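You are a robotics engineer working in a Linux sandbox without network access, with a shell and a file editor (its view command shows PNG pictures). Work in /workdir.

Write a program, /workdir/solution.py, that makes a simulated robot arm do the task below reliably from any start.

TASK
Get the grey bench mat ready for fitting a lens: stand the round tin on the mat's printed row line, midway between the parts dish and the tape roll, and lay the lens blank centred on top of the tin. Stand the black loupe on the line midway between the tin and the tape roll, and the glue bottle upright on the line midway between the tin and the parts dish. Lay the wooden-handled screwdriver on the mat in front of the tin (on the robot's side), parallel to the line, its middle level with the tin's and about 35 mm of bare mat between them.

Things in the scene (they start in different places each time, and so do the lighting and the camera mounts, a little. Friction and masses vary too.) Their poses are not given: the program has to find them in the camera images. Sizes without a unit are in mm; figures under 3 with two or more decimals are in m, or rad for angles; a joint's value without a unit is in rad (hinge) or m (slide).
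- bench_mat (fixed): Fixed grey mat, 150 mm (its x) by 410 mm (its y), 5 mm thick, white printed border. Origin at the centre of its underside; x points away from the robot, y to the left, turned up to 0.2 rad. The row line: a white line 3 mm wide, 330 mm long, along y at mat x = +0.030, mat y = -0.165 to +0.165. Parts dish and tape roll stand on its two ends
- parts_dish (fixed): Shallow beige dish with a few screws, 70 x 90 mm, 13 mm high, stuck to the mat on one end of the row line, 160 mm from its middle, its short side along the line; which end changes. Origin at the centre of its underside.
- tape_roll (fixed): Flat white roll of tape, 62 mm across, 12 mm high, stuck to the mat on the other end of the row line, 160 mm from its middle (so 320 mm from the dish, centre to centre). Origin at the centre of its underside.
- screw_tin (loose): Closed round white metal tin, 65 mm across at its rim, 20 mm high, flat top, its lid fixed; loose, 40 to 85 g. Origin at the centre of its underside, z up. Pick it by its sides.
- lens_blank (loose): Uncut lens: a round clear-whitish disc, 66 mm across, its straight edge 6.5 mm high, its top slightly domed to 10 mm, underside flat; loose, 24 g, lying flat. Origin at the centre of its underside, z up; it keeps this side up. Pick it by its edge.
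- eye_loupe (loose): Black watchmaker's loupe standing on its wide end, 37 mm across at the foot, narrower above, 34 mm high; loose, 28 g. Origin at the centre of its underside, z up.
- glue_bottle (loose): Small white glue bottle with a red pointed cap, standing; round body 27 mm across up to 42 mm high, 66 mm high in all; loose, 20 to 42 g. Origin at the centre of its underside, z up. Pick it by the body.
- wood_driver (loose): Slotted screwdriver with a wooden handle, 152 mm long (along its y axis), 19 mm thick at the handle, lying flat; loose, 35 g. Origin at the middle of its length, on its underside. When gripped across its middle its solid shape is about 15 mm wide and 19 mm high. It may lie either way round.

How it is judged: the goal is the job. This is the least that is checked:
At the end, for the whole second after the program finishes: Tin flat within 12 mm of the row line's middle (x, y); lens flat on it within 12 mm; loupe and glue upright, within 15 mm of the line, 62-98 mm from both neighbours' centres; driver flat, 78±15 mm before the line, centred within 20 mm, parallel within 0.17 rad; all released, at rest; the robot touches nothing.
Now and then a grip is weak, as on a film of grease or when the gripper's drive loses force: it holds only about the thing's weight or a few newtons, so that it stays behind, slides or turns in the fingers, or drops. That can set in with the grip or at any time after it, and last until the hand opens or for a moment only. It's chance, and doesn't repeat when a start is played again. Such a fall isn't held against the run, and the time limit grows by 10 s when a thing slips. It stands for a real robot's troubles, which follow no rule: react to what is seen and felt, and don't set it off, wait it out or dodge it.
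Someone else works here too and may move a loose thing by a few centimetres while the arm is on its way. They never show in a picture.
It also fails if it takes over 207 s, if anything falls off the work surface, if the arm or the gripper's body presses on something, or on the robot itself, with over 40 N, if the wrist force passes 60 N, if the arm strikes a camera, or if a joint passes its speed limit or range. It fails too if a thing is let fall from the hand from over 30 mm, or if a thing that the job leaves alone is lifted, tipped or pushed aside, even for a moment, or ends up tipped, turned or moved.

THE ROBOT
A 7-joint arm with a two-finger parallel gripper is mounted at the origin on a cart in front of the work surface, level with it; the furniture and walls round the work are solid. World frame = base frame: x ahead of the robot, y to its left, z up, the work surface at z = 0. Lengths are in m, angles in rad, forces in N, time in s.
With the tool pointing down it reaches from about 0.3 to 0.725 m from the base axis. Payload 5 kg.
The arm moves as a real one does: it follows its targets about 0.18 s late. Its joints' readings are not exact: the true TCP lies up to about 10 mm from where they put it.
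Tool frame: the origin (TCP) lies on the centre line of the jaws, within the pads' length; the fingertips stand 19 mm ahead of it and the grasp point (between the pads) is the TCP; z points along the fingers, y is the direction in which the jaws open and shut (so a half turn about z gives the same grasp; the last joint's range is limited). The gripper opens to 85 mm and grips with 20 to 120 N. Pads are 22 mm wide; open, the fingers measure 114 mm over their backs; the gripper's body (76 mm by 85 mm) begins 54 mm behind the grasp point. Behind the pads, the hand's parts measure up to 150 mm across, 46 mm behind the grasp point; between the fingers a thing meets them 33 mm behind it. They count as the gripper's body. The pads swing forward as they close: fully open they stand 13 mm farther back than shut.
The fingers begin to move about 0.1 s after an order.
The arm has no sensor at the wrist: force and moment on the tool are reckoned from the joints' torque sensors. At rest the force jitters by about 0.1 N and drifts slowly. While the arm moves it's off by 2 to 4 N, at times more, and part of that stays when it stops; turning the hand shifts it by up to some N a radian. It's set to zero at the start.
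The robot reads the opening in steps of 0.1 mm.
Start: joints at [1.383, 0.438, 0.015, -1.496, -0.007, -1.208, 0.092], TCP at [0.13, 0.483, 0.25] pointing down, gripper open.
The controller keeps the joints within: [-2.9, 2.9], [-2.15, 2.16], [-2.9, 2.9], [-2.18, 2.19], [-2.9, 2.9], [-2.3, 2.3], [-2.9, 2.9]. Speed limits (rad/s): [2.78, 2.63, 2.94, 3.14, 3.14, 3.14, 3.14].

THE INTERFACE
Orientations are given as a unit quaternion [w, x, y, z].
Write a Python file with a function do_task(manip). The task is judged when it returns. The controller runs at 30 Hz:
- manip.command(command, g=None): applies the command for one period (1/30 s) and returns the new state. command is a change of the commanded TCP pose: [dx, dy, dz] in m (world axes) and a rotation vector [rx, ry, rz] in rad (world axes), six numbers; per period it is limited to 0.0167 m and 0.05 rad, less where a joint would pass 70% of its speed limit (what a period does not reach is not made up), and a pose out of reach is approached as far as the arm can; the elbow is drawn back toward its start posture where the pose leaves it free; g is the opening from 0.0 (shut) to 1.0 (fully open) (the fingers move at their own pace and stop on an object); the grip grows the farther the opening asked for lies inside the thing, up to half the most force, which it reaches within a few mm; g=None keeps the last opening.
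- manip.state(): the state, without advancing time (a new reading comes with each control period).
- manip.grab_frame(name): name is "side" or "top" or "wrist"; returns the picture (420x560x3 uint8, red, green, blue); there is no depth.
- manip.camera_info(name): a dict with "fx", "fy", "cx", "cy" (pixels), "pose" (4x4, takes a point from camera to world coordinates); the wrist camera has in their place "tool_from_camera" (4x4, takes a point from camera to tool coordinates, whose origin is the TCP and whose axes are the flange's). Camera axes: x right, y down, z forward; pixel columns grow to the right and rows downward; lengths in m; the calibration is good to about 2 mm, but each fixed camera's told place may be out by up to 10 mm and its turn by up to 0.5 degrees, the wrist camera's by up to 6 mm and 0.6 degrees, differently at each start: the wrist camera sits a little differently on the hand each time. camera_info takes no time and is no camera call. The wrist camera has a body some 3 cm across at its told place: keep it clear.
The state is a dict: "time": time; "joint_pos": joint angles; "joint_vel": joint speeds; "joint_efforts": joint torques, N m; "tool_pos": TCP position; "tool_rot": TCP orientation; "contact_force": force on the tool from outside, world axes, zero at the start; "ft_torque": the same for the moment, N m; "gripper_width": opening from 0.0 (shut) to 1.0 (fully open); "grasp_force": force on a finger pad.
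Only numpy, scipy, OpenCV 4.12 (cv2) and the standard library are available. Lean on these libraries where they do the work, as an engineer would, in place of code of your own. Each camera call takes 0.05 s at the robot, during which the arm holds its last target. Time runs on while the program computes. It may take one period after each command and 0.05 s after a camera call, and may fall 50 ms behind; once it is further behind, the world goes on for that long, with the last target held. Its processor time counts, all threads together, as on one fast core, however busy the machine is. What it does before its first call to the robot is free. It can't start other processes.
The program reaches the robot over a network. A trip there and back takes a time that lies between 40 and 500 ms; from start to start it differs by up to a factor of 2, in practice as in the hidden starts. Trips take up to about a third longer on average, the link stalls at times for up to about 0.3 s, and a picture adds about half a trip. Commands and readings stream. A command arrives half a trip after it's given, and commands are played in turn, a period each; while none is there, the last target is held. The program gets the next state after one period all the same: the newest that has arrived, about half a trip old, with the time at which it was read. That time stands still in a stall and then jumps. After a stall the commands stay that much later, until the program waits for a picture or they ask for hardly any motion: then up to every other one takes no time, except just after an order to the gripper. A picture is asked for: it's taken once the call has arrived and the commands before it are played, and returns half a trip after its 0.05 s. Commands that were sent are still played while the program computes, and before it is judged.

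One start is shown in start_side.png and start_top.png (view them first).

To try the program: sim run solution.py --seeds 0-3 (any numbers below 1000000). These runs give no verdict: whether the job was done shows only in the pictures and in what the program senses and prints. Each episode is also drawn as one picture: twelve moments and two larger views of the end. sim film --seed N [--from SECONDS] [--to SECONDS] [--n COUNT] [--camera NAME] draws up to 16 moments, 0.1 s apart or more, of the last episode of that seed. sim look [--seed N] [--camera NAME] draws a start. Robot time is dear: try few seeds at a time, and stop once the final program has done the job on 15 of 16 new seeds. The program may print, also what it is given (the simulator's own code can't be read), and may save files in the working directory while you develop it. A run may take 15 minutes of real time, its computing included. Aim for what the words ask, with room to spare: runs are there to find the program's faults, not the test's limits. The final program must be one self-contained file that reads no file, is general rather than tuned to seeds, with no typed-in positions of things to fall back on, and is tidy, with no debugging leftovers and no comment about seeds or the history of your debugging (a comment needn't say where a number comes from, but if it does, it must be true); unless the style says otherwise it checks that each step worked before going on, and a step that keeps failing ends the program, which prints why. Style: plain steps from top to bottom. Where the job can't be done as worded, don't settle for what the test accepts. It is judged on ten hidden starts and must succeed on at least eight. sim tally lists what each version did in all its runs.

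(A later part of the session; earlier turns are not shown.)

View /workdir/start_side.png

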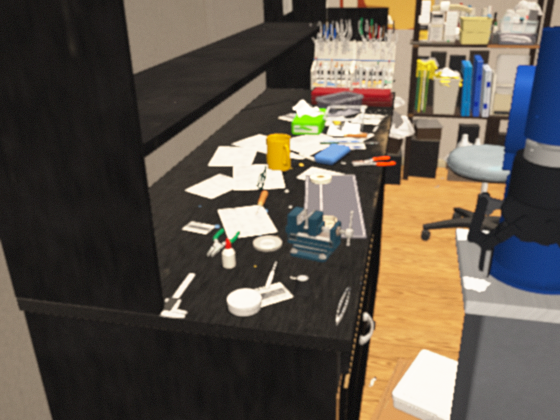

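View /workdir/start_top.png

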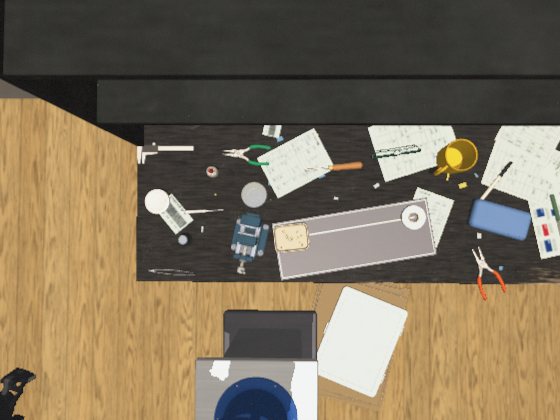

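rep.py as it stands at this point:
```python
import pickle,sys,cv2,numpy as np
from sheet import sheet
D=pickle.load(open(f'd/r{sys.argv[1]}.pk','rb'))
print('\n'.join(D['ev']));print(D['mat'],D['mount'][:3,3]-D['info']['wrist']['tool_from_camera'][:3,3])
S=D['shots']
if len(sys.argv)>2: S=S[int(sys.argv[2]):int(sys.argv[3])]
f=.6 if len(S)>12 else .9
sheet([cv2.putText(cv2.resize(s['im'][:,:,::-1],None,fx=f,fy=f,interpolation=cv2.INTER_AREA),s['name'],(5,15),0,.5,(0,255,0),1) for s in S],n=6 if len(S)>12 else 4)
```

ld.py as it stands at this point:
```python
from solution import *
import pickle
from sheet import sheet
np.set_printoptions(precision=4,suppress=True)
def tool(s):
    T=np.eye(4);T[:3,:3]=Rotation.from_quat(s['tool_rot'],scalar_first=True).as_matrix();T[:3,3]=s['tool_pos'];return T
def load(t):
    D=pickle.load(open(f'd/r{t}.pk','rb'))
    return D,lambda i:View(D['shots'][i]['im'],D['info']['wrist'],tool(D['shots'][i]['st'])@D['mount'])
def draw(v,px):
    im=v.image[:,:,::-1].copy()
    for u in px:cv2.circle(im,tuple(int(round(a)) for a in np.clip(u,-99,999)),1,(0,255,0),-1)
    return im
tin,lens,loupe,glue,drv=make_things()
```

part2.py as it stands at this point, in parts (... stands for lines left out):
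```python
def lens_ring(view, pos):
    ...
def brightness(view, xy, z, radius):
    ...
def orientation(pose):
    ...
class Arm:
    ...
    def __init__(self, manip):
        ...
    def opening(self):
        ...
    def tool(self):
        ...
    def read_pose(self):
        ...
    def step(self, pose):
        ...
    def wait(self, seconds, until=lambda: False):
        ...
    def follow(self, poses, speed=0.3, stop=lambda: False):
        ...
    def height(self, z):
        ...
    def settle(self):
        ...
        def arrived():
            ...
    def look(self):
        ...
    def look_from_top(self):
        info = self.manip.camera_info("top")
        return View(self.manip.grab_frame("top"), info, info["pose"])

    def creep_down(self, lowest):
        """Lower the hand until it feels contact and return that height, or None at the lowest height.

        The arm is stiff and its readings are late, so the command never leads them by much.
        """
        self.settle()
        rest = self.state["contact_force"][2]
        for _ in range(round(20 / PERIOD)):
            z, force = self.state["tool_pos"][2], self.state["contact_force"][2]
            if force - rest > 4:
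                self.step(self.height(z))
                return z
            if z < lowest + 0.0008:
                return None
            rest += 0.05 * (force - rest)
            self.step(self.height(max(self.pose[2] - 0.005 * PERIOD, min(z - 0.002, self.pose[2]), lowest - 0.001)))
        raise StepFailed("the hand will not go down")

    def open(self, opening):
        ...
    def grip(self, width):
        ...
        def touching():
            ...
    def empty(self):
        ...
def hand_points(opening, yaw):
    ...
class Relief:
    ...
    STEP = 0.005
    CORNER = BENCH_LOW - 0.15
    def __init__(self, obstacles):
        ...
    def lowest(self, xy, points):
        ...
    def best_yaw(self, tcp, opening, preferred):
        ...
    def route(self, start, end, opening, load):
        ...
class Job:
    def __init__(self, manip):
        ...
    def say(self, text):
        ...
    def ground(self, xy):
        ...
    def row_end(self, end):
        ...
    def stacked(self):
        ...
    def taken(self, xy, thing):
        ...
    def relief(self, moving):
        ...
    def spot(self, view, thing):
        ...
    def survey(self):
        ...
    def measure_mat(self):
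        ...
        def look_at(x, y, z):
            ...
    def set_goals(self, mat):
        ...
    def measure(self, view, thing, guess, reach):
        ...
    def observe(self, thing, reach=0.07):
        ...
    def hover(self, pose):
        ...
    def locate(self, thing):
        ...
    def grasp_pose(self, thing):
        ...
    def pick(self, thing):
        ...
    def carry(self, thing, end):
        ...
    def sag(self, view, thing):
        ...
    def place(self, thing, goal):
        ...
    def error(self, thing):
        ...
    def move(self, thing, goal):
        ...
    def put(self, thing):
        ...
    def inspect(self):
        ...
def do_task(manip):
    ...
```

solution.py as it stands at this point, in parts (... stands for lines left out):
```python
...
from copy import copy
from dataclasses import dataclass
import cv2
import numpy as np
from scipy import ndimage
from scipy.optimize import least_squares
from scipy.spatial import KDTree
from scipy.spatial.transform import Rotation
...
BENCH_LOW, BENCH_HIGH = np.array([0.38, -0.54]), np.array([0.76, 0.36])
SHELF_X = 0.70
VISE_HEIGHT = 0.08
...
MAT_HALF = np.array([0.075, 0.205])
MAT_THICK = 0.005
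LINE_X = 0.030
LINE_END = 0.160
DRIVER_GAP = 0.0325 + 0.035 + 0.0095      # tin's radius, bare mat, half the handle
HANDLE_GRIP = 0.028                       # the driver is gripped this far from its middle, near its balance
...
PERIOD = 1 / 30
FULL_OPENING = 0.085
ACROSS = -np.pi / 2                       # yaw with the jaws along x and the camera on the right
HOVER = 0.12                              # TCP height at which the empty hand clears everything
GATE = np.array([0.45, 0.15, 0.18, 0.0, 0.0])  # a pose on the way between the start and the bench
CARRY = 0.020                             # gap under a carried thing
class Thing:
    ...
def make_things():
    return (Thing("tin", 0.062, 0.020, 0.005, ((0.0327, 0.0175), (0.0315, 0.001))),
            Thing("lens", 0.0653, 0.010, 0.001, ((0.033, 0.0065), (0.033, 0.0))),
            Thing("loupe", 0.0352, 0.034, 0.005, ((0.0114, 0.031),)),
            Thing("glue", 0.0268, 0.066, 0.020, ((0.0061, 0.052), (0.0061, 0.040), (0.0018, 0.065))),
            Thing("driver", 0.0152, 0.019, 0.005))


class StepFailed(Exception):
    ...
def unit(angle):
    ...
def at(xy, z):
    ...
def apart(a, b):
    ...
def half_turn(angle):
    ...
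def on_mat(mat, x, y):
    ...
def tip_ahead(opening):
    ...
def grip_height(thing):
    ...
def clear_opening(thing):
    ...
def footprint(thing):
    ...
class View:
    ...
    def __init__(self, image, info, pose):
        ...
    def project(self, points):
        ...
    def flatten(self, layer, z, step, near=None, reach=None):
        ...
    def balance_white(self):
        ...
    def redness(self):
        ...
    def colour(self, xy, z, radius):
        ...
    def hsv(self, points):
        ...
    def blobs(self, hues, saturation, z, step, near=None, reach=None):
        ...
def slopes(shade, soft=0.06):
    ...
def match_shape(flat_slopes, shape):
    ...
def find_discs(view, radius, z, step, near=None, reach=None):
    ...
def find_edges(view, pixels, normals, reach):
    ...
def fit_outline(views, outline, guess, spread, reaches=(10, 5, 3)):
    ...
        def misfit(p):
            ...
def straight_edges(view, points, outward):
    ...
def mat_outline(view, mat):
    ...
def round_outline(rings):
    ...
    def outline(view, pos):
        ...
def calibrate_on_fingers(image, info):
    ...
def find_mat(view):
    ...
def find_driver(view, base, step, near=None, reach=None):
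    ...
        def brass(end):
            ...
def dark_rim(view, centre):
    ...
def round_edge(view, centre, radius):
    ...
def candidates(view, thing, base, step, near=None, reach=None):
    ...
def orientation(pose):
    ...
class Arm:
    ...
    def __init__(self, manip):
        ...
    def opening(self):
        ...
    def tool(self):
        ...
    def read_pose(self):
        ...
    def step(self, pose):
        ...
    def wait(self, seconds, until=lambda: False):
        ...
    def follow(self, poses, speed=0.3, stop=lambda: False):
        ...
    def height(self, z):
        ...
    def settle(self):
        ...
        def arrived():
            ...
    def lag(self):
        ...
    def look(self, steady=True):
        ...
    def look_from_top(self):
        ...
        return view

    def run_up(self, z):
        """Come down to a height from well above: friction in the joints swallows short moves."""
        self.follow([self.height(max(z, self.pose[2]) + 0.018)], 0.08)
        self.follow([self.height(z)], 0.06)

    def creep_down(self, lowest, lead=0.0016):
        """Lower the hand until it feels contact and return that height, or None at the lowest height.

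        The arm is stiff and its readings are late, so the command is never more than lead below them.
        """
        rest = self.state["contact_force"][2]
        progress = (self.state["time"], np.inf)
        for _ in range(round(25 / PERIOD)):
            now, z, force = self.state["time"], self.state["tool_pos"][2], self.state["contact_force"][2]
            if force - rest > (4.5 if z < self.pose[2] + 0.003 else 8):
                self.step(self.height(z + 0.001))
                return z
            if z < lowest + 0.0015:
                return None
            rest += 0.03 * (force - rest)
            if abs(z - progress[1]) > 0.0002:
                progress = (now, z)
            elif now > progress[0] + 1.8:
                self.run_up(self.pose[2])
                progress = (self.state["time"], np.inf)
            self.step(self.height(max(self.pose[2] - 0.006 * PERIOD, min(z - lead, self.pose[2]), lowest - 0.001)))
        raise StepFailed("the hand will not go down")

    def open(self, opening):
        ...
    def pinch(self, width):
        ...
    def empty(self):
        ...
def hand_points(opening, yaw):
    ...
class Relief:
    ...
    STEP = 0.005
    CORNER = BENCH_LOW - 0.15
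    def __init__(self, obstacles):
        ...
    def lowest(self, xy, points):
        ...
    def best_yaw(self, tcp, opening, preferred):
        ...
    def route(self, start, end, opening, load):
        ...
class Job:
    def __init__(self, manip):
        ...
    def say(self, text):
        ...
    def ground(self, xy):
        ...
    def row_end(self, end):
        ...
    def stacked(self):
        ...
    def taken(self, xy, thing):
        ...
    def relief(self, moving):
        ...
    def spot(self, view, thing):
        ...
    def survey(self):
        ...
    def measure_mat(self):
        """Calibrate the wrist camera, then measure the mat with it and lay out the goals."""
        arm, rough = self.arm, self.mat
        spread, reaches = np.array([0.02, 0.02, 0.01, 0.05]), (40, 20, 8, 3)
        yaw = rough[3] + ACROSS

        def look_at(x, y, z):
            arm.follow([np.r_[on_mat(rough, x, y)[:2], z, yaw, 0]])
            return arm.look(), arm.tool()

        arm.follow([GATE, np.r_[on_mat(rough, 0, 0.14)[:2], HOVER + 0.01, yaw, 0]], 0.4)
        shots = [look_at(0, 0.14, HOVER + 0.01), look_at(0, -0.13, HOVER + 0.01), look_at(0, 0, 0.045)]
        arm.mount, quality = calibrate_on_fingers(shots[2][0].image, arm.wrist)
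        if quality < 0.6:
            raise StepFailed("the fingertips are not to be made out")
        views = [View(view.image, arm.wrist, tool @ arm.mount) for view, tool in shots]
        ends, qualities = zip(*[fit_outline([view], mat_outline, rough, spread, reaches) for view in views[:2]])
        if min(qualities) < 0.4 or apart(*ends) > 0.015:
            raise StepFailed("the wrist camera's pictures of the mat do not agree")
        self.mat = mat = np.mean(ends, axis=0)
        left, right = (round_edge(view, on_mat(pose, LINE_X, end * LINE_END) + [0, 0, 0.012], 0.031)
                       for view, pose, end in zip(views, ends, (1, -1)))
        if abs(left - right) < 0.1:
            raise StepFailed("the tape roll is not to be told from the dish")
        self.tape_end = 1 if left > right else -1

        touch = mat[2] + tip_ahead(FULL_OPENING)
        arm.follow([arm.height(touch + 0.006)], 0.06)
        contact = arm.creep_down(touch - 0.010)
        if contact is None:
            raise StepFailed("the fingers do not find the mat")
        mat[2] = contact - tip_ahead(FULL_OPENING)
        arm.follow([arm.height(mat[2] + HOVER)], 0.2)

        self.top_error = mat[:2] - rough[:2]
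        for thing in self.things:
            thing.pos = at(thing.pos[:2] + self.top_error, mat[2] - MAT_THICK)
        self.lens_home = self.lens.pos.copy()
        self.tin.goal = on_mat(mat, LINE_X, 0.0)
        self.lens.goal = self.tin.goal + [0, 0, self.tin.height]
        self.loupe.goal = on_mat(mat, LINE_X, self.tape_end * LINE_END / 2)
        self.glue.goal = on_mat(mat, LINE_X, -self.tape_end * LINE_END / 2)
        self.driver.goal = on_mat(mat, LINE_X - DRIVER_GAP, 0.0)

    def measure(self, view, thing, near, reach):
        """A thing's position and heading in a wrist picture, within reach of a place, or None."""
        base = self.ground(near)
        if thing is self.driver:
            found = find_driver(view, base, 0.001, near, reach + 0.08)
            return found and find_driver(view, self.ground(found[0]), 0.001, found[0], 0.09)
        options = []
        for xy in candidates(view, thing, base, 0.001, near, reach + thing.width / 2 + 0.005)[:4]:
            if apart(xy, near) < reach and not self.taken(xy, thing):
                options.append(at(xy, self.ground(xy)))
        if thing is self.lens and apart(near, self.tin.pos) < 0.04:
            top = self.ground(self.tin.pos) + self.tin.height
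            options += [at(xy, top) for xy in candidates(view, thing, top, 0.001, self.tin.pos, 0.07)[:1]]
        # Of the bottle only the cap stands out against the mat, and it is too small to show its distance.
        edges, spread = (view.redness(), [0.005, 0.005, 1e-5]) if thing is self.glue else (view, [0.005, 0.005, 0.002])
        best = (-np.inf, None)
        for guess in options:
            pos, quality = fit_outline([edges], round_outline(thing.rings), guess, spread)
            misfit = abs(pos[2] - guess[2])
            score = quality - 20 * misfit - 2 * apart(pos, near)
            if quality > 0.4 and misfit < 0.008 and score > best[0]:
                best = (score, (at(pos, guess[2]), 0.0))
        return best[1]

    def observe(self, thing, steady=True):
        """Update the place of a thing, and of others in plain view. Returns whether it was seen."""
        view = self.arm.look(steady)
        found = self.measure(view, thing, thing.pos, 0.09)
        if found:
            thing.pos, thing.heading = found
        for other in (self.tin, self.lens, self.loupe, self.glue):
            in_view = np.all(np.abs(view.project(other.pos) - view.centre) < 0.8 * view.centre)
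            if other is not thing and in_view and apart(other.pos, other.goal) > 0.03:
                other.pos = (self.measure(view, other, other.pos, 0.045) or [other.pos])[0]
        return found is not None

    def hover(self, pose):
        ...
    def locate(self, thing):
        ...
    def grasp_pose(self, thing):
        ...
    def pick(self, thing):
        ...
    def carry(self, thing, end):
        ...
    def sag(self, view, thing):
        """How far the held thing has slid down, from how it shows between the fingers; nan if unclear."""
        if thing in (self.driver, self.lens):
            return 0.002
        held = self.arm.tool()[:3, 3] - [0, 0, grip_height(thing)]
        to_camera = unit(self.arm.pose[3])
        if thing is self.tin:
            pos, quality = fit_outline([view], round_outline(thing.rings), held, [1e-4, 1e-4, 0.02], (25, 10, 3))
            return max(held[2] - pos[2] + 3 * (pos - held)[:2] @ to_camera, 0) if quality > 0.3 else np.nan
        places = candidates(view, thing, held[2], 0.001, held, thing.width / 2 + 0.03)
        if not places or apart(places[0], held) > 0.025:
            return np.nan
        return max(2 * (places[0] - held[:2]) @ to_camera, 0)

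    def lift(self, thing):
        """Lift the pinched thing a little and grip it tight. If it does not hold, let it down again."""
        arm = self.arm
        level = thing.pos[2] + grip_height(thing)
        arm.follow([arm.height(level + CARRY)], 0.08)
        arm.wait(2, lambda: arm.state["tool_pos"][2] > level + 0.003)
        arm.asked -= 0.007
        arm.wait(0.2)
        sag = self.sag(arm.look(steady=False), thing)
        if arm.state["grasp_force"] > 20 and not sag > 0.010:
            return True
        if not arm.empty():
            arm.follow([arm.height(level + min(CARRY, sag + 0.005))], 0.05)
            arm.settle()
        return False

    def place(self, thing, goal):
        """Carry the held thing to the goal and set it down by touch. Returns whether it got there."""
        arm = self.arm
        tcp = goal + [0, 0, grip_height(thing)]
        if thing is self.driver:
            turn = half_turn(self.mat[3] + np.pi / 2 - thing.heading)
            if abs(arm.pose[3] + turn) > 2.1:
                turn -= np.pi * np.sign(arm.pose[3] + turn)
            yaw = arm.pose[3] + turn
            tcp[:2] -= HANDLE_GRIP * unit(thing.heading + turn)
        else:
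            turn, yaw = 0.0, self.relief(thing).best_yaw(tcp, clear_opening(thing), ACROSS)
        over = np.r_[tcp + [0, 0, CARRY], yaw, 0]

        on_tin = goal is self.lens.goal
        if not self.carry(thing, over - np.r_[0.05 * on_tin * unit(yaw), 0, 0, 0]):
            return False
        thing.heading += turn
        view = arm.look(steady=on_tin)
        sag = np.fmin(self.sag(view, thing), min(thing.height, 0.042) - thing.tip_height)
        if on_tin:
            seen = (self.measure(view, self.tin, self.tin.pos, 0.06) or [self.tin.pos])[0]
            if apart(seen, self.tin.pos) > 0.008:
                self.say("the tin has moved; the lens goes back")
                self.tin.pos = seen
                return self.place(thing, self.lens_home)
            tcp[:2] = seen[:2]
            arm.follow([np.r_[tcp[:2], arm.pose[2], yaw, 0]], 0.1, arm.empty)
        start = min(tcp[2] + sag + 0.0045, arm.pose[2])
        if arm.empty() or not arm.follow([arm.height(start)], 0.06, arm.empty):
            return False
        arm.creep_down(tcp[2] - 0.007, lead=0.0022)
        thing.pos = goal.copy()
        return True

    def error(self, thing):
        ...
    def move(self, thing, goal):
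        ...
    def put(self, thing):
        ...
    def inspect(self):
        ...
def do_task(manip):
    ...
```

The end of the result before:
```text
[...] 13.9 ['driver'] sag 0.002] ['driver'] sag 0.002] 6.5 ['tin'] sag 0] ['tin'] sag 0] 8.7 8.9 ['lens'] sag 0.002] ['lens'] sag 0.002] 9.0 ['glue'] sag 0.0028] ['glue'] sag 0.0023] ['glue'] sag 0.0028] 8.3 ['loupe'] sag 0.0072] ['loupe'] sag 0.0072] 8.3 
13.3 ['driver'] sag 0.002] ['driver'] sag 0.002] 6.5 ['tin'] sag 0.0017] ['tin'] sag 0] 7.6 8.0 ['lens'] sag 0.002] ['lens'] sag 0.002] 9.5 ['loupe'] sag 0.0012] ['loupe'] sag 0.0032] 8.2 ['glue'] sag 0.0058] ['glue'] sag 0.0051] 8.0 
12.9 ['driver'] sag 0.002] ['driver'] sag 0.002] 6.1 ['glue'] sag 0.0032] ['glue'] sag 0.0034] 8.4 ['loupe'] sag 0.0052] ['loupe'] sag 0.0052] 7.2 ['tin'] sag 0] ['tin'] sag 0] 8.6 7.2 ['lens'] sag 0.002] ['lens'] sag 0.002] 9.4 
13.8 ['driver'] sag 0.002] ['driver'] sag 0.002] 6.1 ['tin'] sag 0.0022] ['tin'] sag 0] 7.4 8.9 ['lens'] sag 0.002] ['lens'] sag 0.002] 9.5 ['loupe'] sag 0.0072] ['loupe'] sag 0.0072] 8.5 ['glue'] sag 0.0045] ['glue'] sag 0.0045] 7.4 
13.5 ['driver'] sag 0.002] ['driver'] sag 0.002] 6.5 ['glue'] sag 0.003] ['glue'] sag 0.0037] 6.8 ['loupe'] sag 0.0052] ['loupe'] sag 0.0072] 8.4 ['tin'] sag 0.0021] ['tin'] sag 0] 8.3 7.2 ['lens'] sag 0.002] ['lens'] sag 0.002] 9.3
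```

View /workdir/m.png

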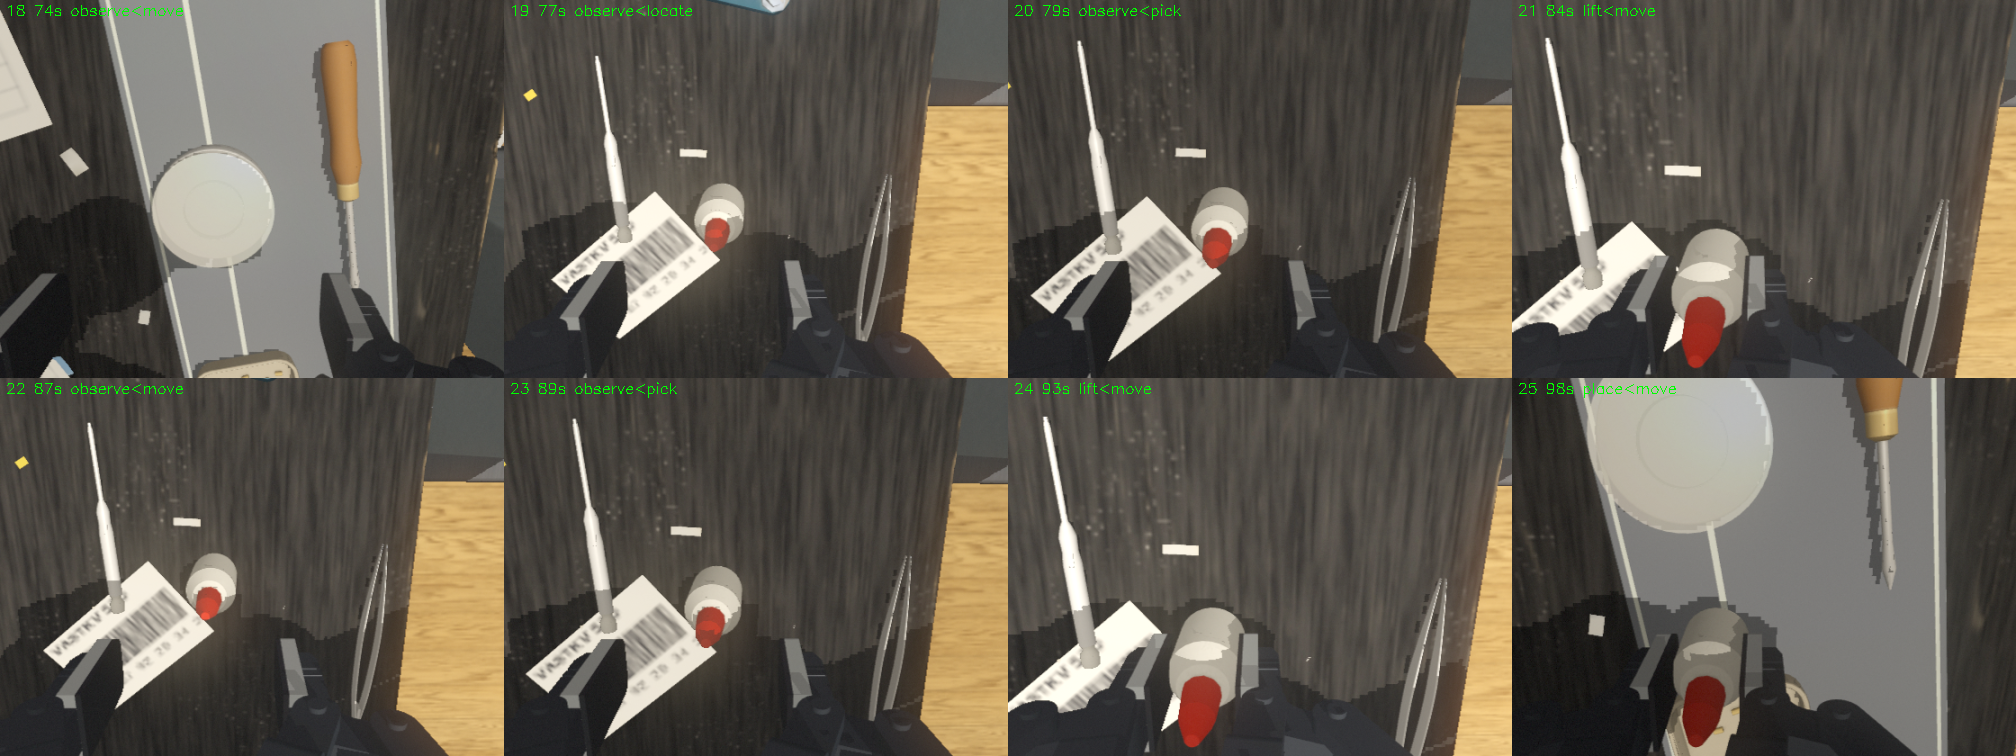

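```bash
cd /workdir; python3 - <<'E'
exec(open('ed.py').read())
rep("def creep_down(self, lowest, lead=0.0016):","def creep_down(self, lowest, holding=False):")
rep("so the command is never more than lead below them.","so the command never leads them by much.")
rep('''        rest = self.state["contact_force"][2]
        progress''','''        lead, retreat = (0.0019, 0.001) if holding else (0.0015, 0.007)
        rest = self.state["contact_force"][2]
        progress''')
rep('''            if force - rest > (4.5 if z < self.pose[2] + 0.003 else 8):
                self.step(self.height(z + 0.001))
''','''            pad_touches = not holding and self.state["grasp_force"] > 0.15
            if pad_touches or force - rest > (4.5 if z < self.pose[2] + 0.003 else 8):
                self.step(self.height(z + retreat))
''')
rep("lead=0.0022)","holding=True)")
rep("touch + 0.006","touch + 0.007")
rep("((0.0114, 0.031),)","((0.0114, 0.030),)")
rep("max(2 * (places[0]","max(1.6 * (places[0]")
rep("not sag > 0.010","not sag > 0.012")
rep("min(CARRY, sag + 0.005)","min(CARRY, sag + 0.003)")
save()
E
cat > inj.py <<'E'

_drops=dict(PLAN)
_carry=Job.carry;_step=Arm.step;_cmd=_Rec.command;_st={'n':None}
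def _c(self,thing,end):
    f=_drops.pop(thing.name,None)
    if f is not None: _st.update(n=0,p0=self.arm.pose.copy(),d=f*apart(self.arm.pose,end),w=thing.width)
    return _carry(self,thing,end)
def _cm(s,c,g=None):
    if _st['n'] is not None and (_st['n'] or apart(s.job.arm.pose,_st['p0'])>_st['d']):
        _st['n']+=1;g=(_st['w']+.002)/.085
        if _st['n']==1: print('inject at',s.job.arm.pose.round(3))
        if _st['n']>7:_st['n']=None
    return _cmd(s,c,g)
Job.carry=_c;_Rec.command=_cm
E
sed 's/PLAN/glue=.5,lens=.8,driver=.6/' inj.py | cat dev.py - > dev1.py; sed 's/PLAN/loupe=.6,tin=.6,glue=.9/' inj.py | cat dev.py - > dev2.py; sim run dev1.py --seeds 5; sim run dev2.py --seeds 6
```

```text
seed 5: ran (129.52 s, 0.78 s of it while the program computed)
  peaks (forces smoothed over 0.04 s; joint_speed as a share of its limit): {'wrist_N': 22.54, 'joint_speed': 0.34}
  printed:
    inject at [ 0.534 -0.276  0.054 -1.641  0.043]
      25.1 s  the driver slipped from the fingers
      41.9 s  the driver is in place
      61.0 s  the loupe is in place
    inject at [ 0.593  0.028  0.067 -1.571 -0.   ]
      72.4 s  the glue slipped from the fingers
      76.7 s  searching the bench for the glue
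      89.5 s  the fingers met something beside the glue
      93.0 s  searching the bench for the glue
     112.7 s  the fingers met something beside the glue
     118.7 s  searching the bench for the glue
     127.9 s  stopped: the glue is not to be found standing the right way up
    log 860148
seed 5 drawn, picture: /workdir/pics/film_23_5.png
1 run
seed 6: ran (153.52 s, 1.0 s of it while the program computed)
  peaks (forces smoothed over 0.04 s; joint_speed as a share of its limit): {'wrist_N': 32.96, 'joint_speed': 0.39}
  printed:
      32.9 s  the driver is in place
    inject at [ 0.583 -0.241  0.052 -1.258 -0.   ]
      44.3 s  the loupe slipped from the fingers
      61.4 s  the loupe is in place
    inject at [ 0.624 -0.076  0.048 -1.571  0.   ]
      73.8 s  the tin slipped from the fingers
      94.5 s  the tin is in place
     118.0 s  the lens is in place
    inject at [ 0.553 -0.178  0.073 -1.571  0.   ]
     131.9 s  the glue slipped from the fingers
     148.6 s  the glue is in place
     151.9 s  done: everything is in place
    log 871456
seed 6 drawn, picture: /workdir/pics/film_24_6.png
1 run
```

```bash
cd /workdir; python3 rep.py 860148 16 40 | tail -32; sim film --seed 5 --from 71 --to 73.5 --n 12 --camera side
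```

View /workdir/m.png

```text
  85.7 #26 error ['glue'] -> 45.0258
  87.6 #27 measure ['', 'glue', [0.6213, 0.1238, 0.0058], 0.09] -> [[0.6201, 0.1208, 0.0058], 0.0]
  89.5 #27 creep_down [0.0446] -> 0.0467
  89.5 #27 say ['the fingers met something beside the glue'] -> None
  91.2 #28 measure ['', 'glue', [0.6201, 0.1208, 0.0058], 0.09] -> None
  92.4 #29 measure ['', 'glue', [0.6201, 0.1208, 0.0058], 0.09] -> None
  93.0 #30 measure ['', 'glue', [0.6201, 0.1208, 0.0058], 0.09] -> None
  93.0 #30 say ['searching the bench for the glue'] -> None
 101.8 #32 measure ['', 'glue', [0.6244, 0.1265, 0.0058], 0.09] -> None
 102.4 #33 measure ['', 'glue', [0.6244, 0.1265, 0.0058], 0.09] -> [[0.6211, 0.1245, 0.0058], 0.0]
 102.4 #33 error ['glue'] -> 45.1183
 104.3 #34 measure ['', 'glue', [0.6211, 0.1245, 0.0058], 0.09] -> None
 105.5 #35 measure ['', 'glue', [0.6211, 0.1245, 0.0058], 0.09] -> None
 106.5 #36 measure ['', 'glue', [0.6211, 0.1245, 0.0058], 0.09] -> [[0.6216, 0.1232, 0.0058], 0.0]
 106.5 #36 error ['glue'] -> 44.9492
 108.1 #37 measure ['', 'glue', [0.6216, 0.1232, 0.0058], 0.09] -> None
 109.3 #38 measure ['', 'glue', [0.6216, 0.1232, 0.0058], 0.09] -> [[0.6208, 0.1226, 0.0058], 0.0]
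 109.3 #38 error ['glue'] -> 44.8438
 110.8 #39 measure ['', 'glue', [0.6208, 0.1226, 0.0058], 0.09] -> [[0.6193, 0.1193, 0.0058], 0.0]
 112.7 #39 creep_down [0.0446] -> 0.0471
 112.7 #39 say ['the fingers met something beside the glue'] -> None
 114.3 #40 measure ['', 'glue', [0.6193, 0.1193, 0.0058], 0.09] -> [[0.6213, 0.1212, 0.0058], 0.0]
 114.3 #40 error ['glue'] -> 44.6672
 115.9 #41 measure ['', 'glue', [0.6213, 0.1212, 0.0058], 0.09] -> None
 117.0 #42 measure ['', 'glue', [0.6213, 0.1212, 0.0058], 0.09] -> None
 118.0 #43 measure ['', 'glue', [0.6213, 0.1212, 0.0058], 0.09] -> None
 118.7 #44 measure ['', 'glue', [0.6213, 0.1212, 0.0058], 0.09] -> None
 118.7 #44 say ['searching the bench for the glue'] -> None
 127.3 #46 measure ['', 'glue', [0.6247, 0.1256, 0.0058], 0.09] -> None
 127.9 #47 measure ['', 'glue', [0.6247, 0.1256, 0.0058], 0.09] -> None
 127.9 #47 say ['stopped: the glue is not to be found standing the right way up'] -> None
[ 0.50028702 -0.25690362  0.01083894 -0.09439196] [-0.00203972 -0.00116592 -0.00121542]
picture: /workdir/pics/part_0_5.png
```

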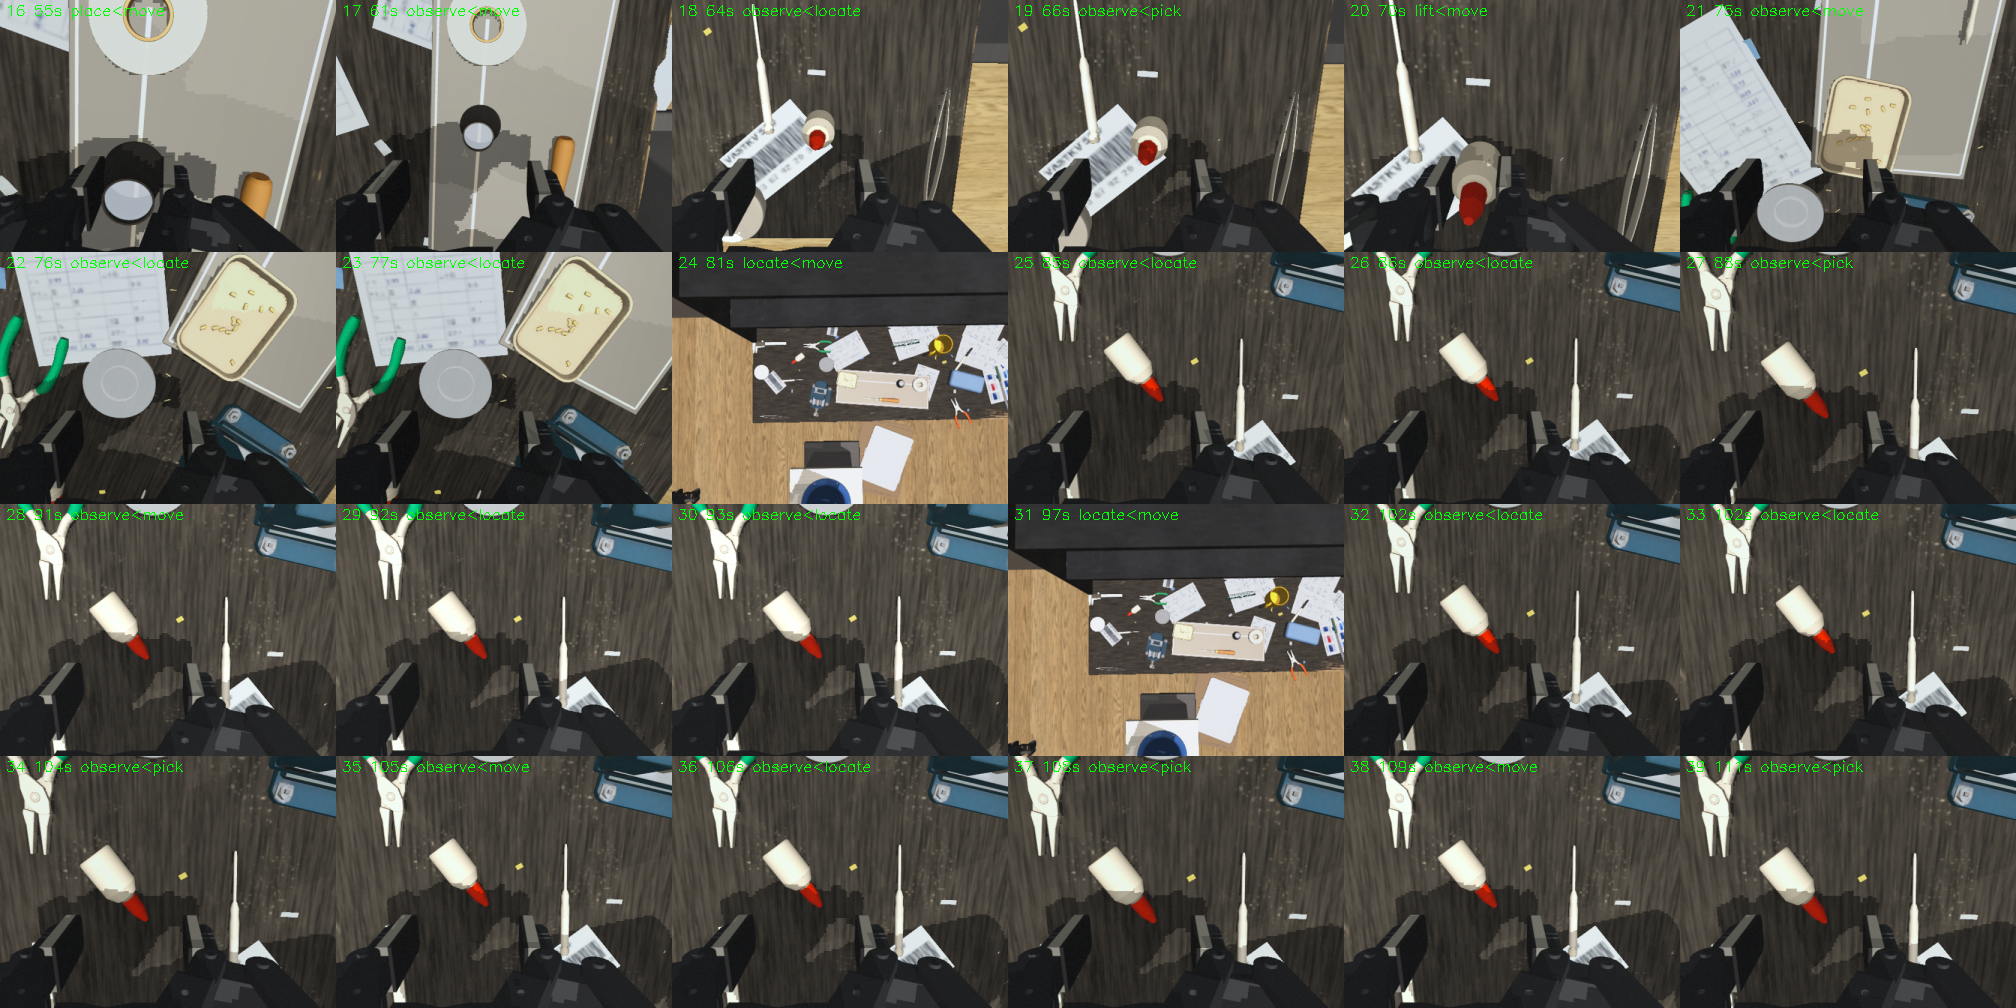

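```bash
cd /workdir; cat > t11.py <<'E'
from ld import *
import re,sys,glob,solution,collections
Q=collections.defaultdict(list);fo=solution.fit_outline;cur=[]
def spy(v,ol,g,*a):
    p,q=fo(v,ol,g,*a);cur.append((q,p[2]-g[2],p));return p,q
solution.fit_outline=spy
class M:
    def state(s): return D['log'][0]
    def camera_info(s,n): return D['info'][n]
for f in glob.glob('d/r*.pk'):
    t=f[3:9];D,V=load(t);j=Job(M());j.mat=D['mat'];T={x.name:x for x in j.things}
    for x in j.things:x.pos=np.array([2.,2,0])
    for e in D['ev']:
        m=re.search(r"#(\d+) measure (.*) -> (.*)",e)
        if m:
            _,n,near,reach=eval(m[2]);cur.clear();new=j.measure(V(int(m[1])),T[n],np.array(near),reach)
            if n=='driver':continue
            if new:
                T[n].pos=new[0];q,dz,_=min(cur,key=lambda c:apart(c[2],new[0])+abs(c[2][2]-new[0][2]))
                Q[n,'other' if reach==.045 else 'lying' if t=='860148' and n=='glue' and int(m[1])>21 else 'mat' if near[2]>.009 else 'bench'].append((q,dz*1e3))
                if reach==.045 and apart(new[0],near)>.008: print('update',t,m[1],n,near,new[0],q)
            elif reach!=.045 and t!='860148': print('miss',t,m[1],n,[(round(c[0],2),round(c[1],4)) for c in cur])
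    L=D['log'];w=[l['time'] for l in L if ('carry' in l['tag'] or 'place' in l['tag']) and l['grasp_force']<40]
    if w: print('weak',t,w[0],w[-1])
for k in sorted(Q):a=np.array(Q[k]);print(k,len(a),np.percentile(a[:,0],[0,5,50,100]).round(2),np.percentile(a[:,1],[0,50,100]).round(1))
E
python3 t11.py
```

```text
miss 871456 20 tin [(np.float64(0.15), np.float64(-0.0142))]
update 174011 14 tin [0.4806, 0.1965, 0.0055] [0.4846 0.1819 0.0055] 0.7333333333333333
update 481808 9 loupe [0.6335, 0.1188, 0.006] [0.5942 0.1095 0.006 ] 0.4166666666666667
weak 344887 23.6333 66.6333
('glue', 'bench') 31 [0.62 0.7  0.93 1.  ] [-0. -0.  0.]
('glue', 'lying') 10 [0.42 0.42 0.42 0.43] [-0. -0.  0.]
('glue', 'mat') 30 [0.65 0.7  0.93 1.  ] [-0. -0.  0.]
('glue', 'other') 2 [0.63 0.64 0.71 0.79] [-0. -0. -0.]
('lens', 'bench') 24 [0.65 0.73 0.96 1.  ] [-4.3 -1.   0.6]
('lens', 'mat') 27 [0.75 0.77 0.97 1.  ] [-5.2 -1.5  1.1]
('lens', 'other') 5 [0.67 0.68 0.75 0.83] [-5.7 -0.1  2.1]
('loupe', 'bench') 28 [0.75 0.85 0.97 1.  ] [-2.4  0.7  7.2]
('loupe', 'mat') 30 [0.87 0.87 0.98 1.  ] [-2.   0.6  6.7]
('loupe', 'other') 1 [0.42 0.42 0.42 0.42] [-0.5 -0.5 -0.5]
('tin', 'bench') 28 [0.57 0.6  0.92 1.  ] [-3.4 -0.5  1. ]
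('tin', 'mat') 22 [0.62 0.73 0.81 1.  ] [-5.4 -3.1 -0.3]
('tin', 'other') 2 [0.72 0.72 0.73 0.73] [-2.5 -1.9 -1.2]
```

```bash
cd /workdir; python3 - <<'E'
exec(open('ed.py').read())
between("        # Of the bottle only the cap","    def observe(",'''        # Of the bottle only the cap stands out against the mat, and it is too small to show its distance.
        edges, spread = (view.redness(), [0.005, 0.005, 1e-5]) if thing is self.glue else (view, [0.005, 0.005, 0.002])
        camera, ring_z = view.pose[:3, 3], thing.rings[0][1]
        best = (-np.inf, None)
        for guess in options:
            pos, quality = fit_outline([edges], round_outline(thing.rings), guess, spread)
            # The height that its size suggests tells the tin from the lens, and a stack from a bare tin.
            misfit = abs(pos[2] + 0.002 - guess[2]) / (0.018 if thing is self.loupe else 0.007)
            score = quality - 0.15 * misfit - 2 * apart(pos, near)
            if quality > 0.5 and misfit < 1 and score > best[0]:
                ray = pos + [0, 0, ring_z] - camera
                best = (score, (at(camera + ray * (guess[2] + ring_z - camera[2]) / ray[2], guess[2]), 0.0))
        return best[1]

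''')
save()
E
python3 t11.py
cat > inj2.py <<'E'

_place=Job.place;_n=[0]
def _p(self,thing,goal):
    if thing is self.lens and goal is thing.goal:
        _n[0]+=1
        if _n[0]==1: self.tin.pos=self.tin.pos+[.015,0,0]
        if _n[0]==2:
            cd=self.arm.creep_down
            def c(*a,**k):
                self.arm.follow([self.arm.pose+[.008,.007,0,0,0]],.03);del self.arm.creep_down;return cd(*a,**k)
            self.arm.creep_down=c
    return _place(self,thing,goal)
Job.place=_p
E
cat dev.py inj2.py > dev1.py; sed 's/PLAN/lens=.85/' inj.py | cat dev.py - > dev2.py; sim run dev1.py --seeds 23; sim run dev2.py --seeds 32
```

```text
miss 871456 20 tin [(np.float64(0.15), np.float64(-0.0142))]
update 174011 14 tin [0.4806, 0.1965, 0.0055] [0.4857 0.1807 0.0055] 0.7333333333333333
update 174011 19 lens [0.5746, 0.2845, 0.0055] [0.5784 0.2728 0.0055] 0.6833333333333333
weak 344887 23.6333 66.6333
('glue', 'bench') 31 [0.62 0.7  0.93 1.  ] [-0. -0.  0.]
('glue', 'mat') 30 [0.65 0.7  0.93 1.  ] [-0. -0.  0.]
('glue', 'other') 2 [0.63 0.64 0.71 0.79] [-0. -0. -0.]
('lens', 'bench') 24 [0.65 0.73 0.96 1.  ] [-4.3 -1.   0.6]
('lens', 'mat') 27 [0.73 0.77 0.97 1.  ] [-5.1 -1.6  1.1]
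('lens', 'other') 6 [0.67 0.67 0.73 0.83] [-8.9 -1.2  2.1]
('loupe', 'bench') 28 [0.75 0.85 0.97 1.  ] [-2.4  0.7  7.2]
('loupe', 'mat') 30 [0.87 0.87 0.98 1.  ] [-2.   0.6  6.7]
('tin', 'bench') 28 [0.57 0.6  0.92 1.  ] [-3.4 -0.5  1. ]
('tin', 'mat') 22 [0.62 0.73 0.81 1.  ] [-5.4 -3.1 -0.3]
('tin', 'other') 2 [0.72 0.72 0.73 0.73] [-2.5 -1.9 -1.2]
seed 23: ran (152.96 s, 1.08 s of it while the program computed)
  peaks (forces smoothed over 0.04 s; joint_speed as a share of its limit): {'wrist_N': 32.39, 'joint_speed': 0.32}; upsets: ['screw_tin was moved 27 mm at 2.3 s']
  printed:
      31.8 s  the driver is in place
      49.8 s  the tin is in place
      66.8 s  the tin has moved; the lens goes back
     110.2 s  the lens is in place
     127.9 s  the loupe is in place
     148.4 s  the glue is in place
     151.4 s  done: everything is in place
    log 173002
seed 23 drawn, picture: /workdir/pics/film_25_23.png
1 run
seed 32: ran (133.61 s, 0.95 s of it while the program computed)
  peaks (forces smoothed over 0.04 s; joint_speed as a share of its limit): {'wrist_N': 38.65, 'joint_speed': 0.39}
  printed:
      33.0 s  the driver is in place
      51.2 s  the tin is in place
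    inject at [ 0.52  -0.201  0.062 -1.486  0.   ]
      66.3 s  the lens slipped from the fingers
      88.4 s  the lens is in place
     108.6 s  the loupe is in place
     128.8 s  the glue is in place
     132.0 s  done: everything is in place
    log 646758
seed 32 drawn, picture: /workdir/pics/film_26_32.png
1 run
```

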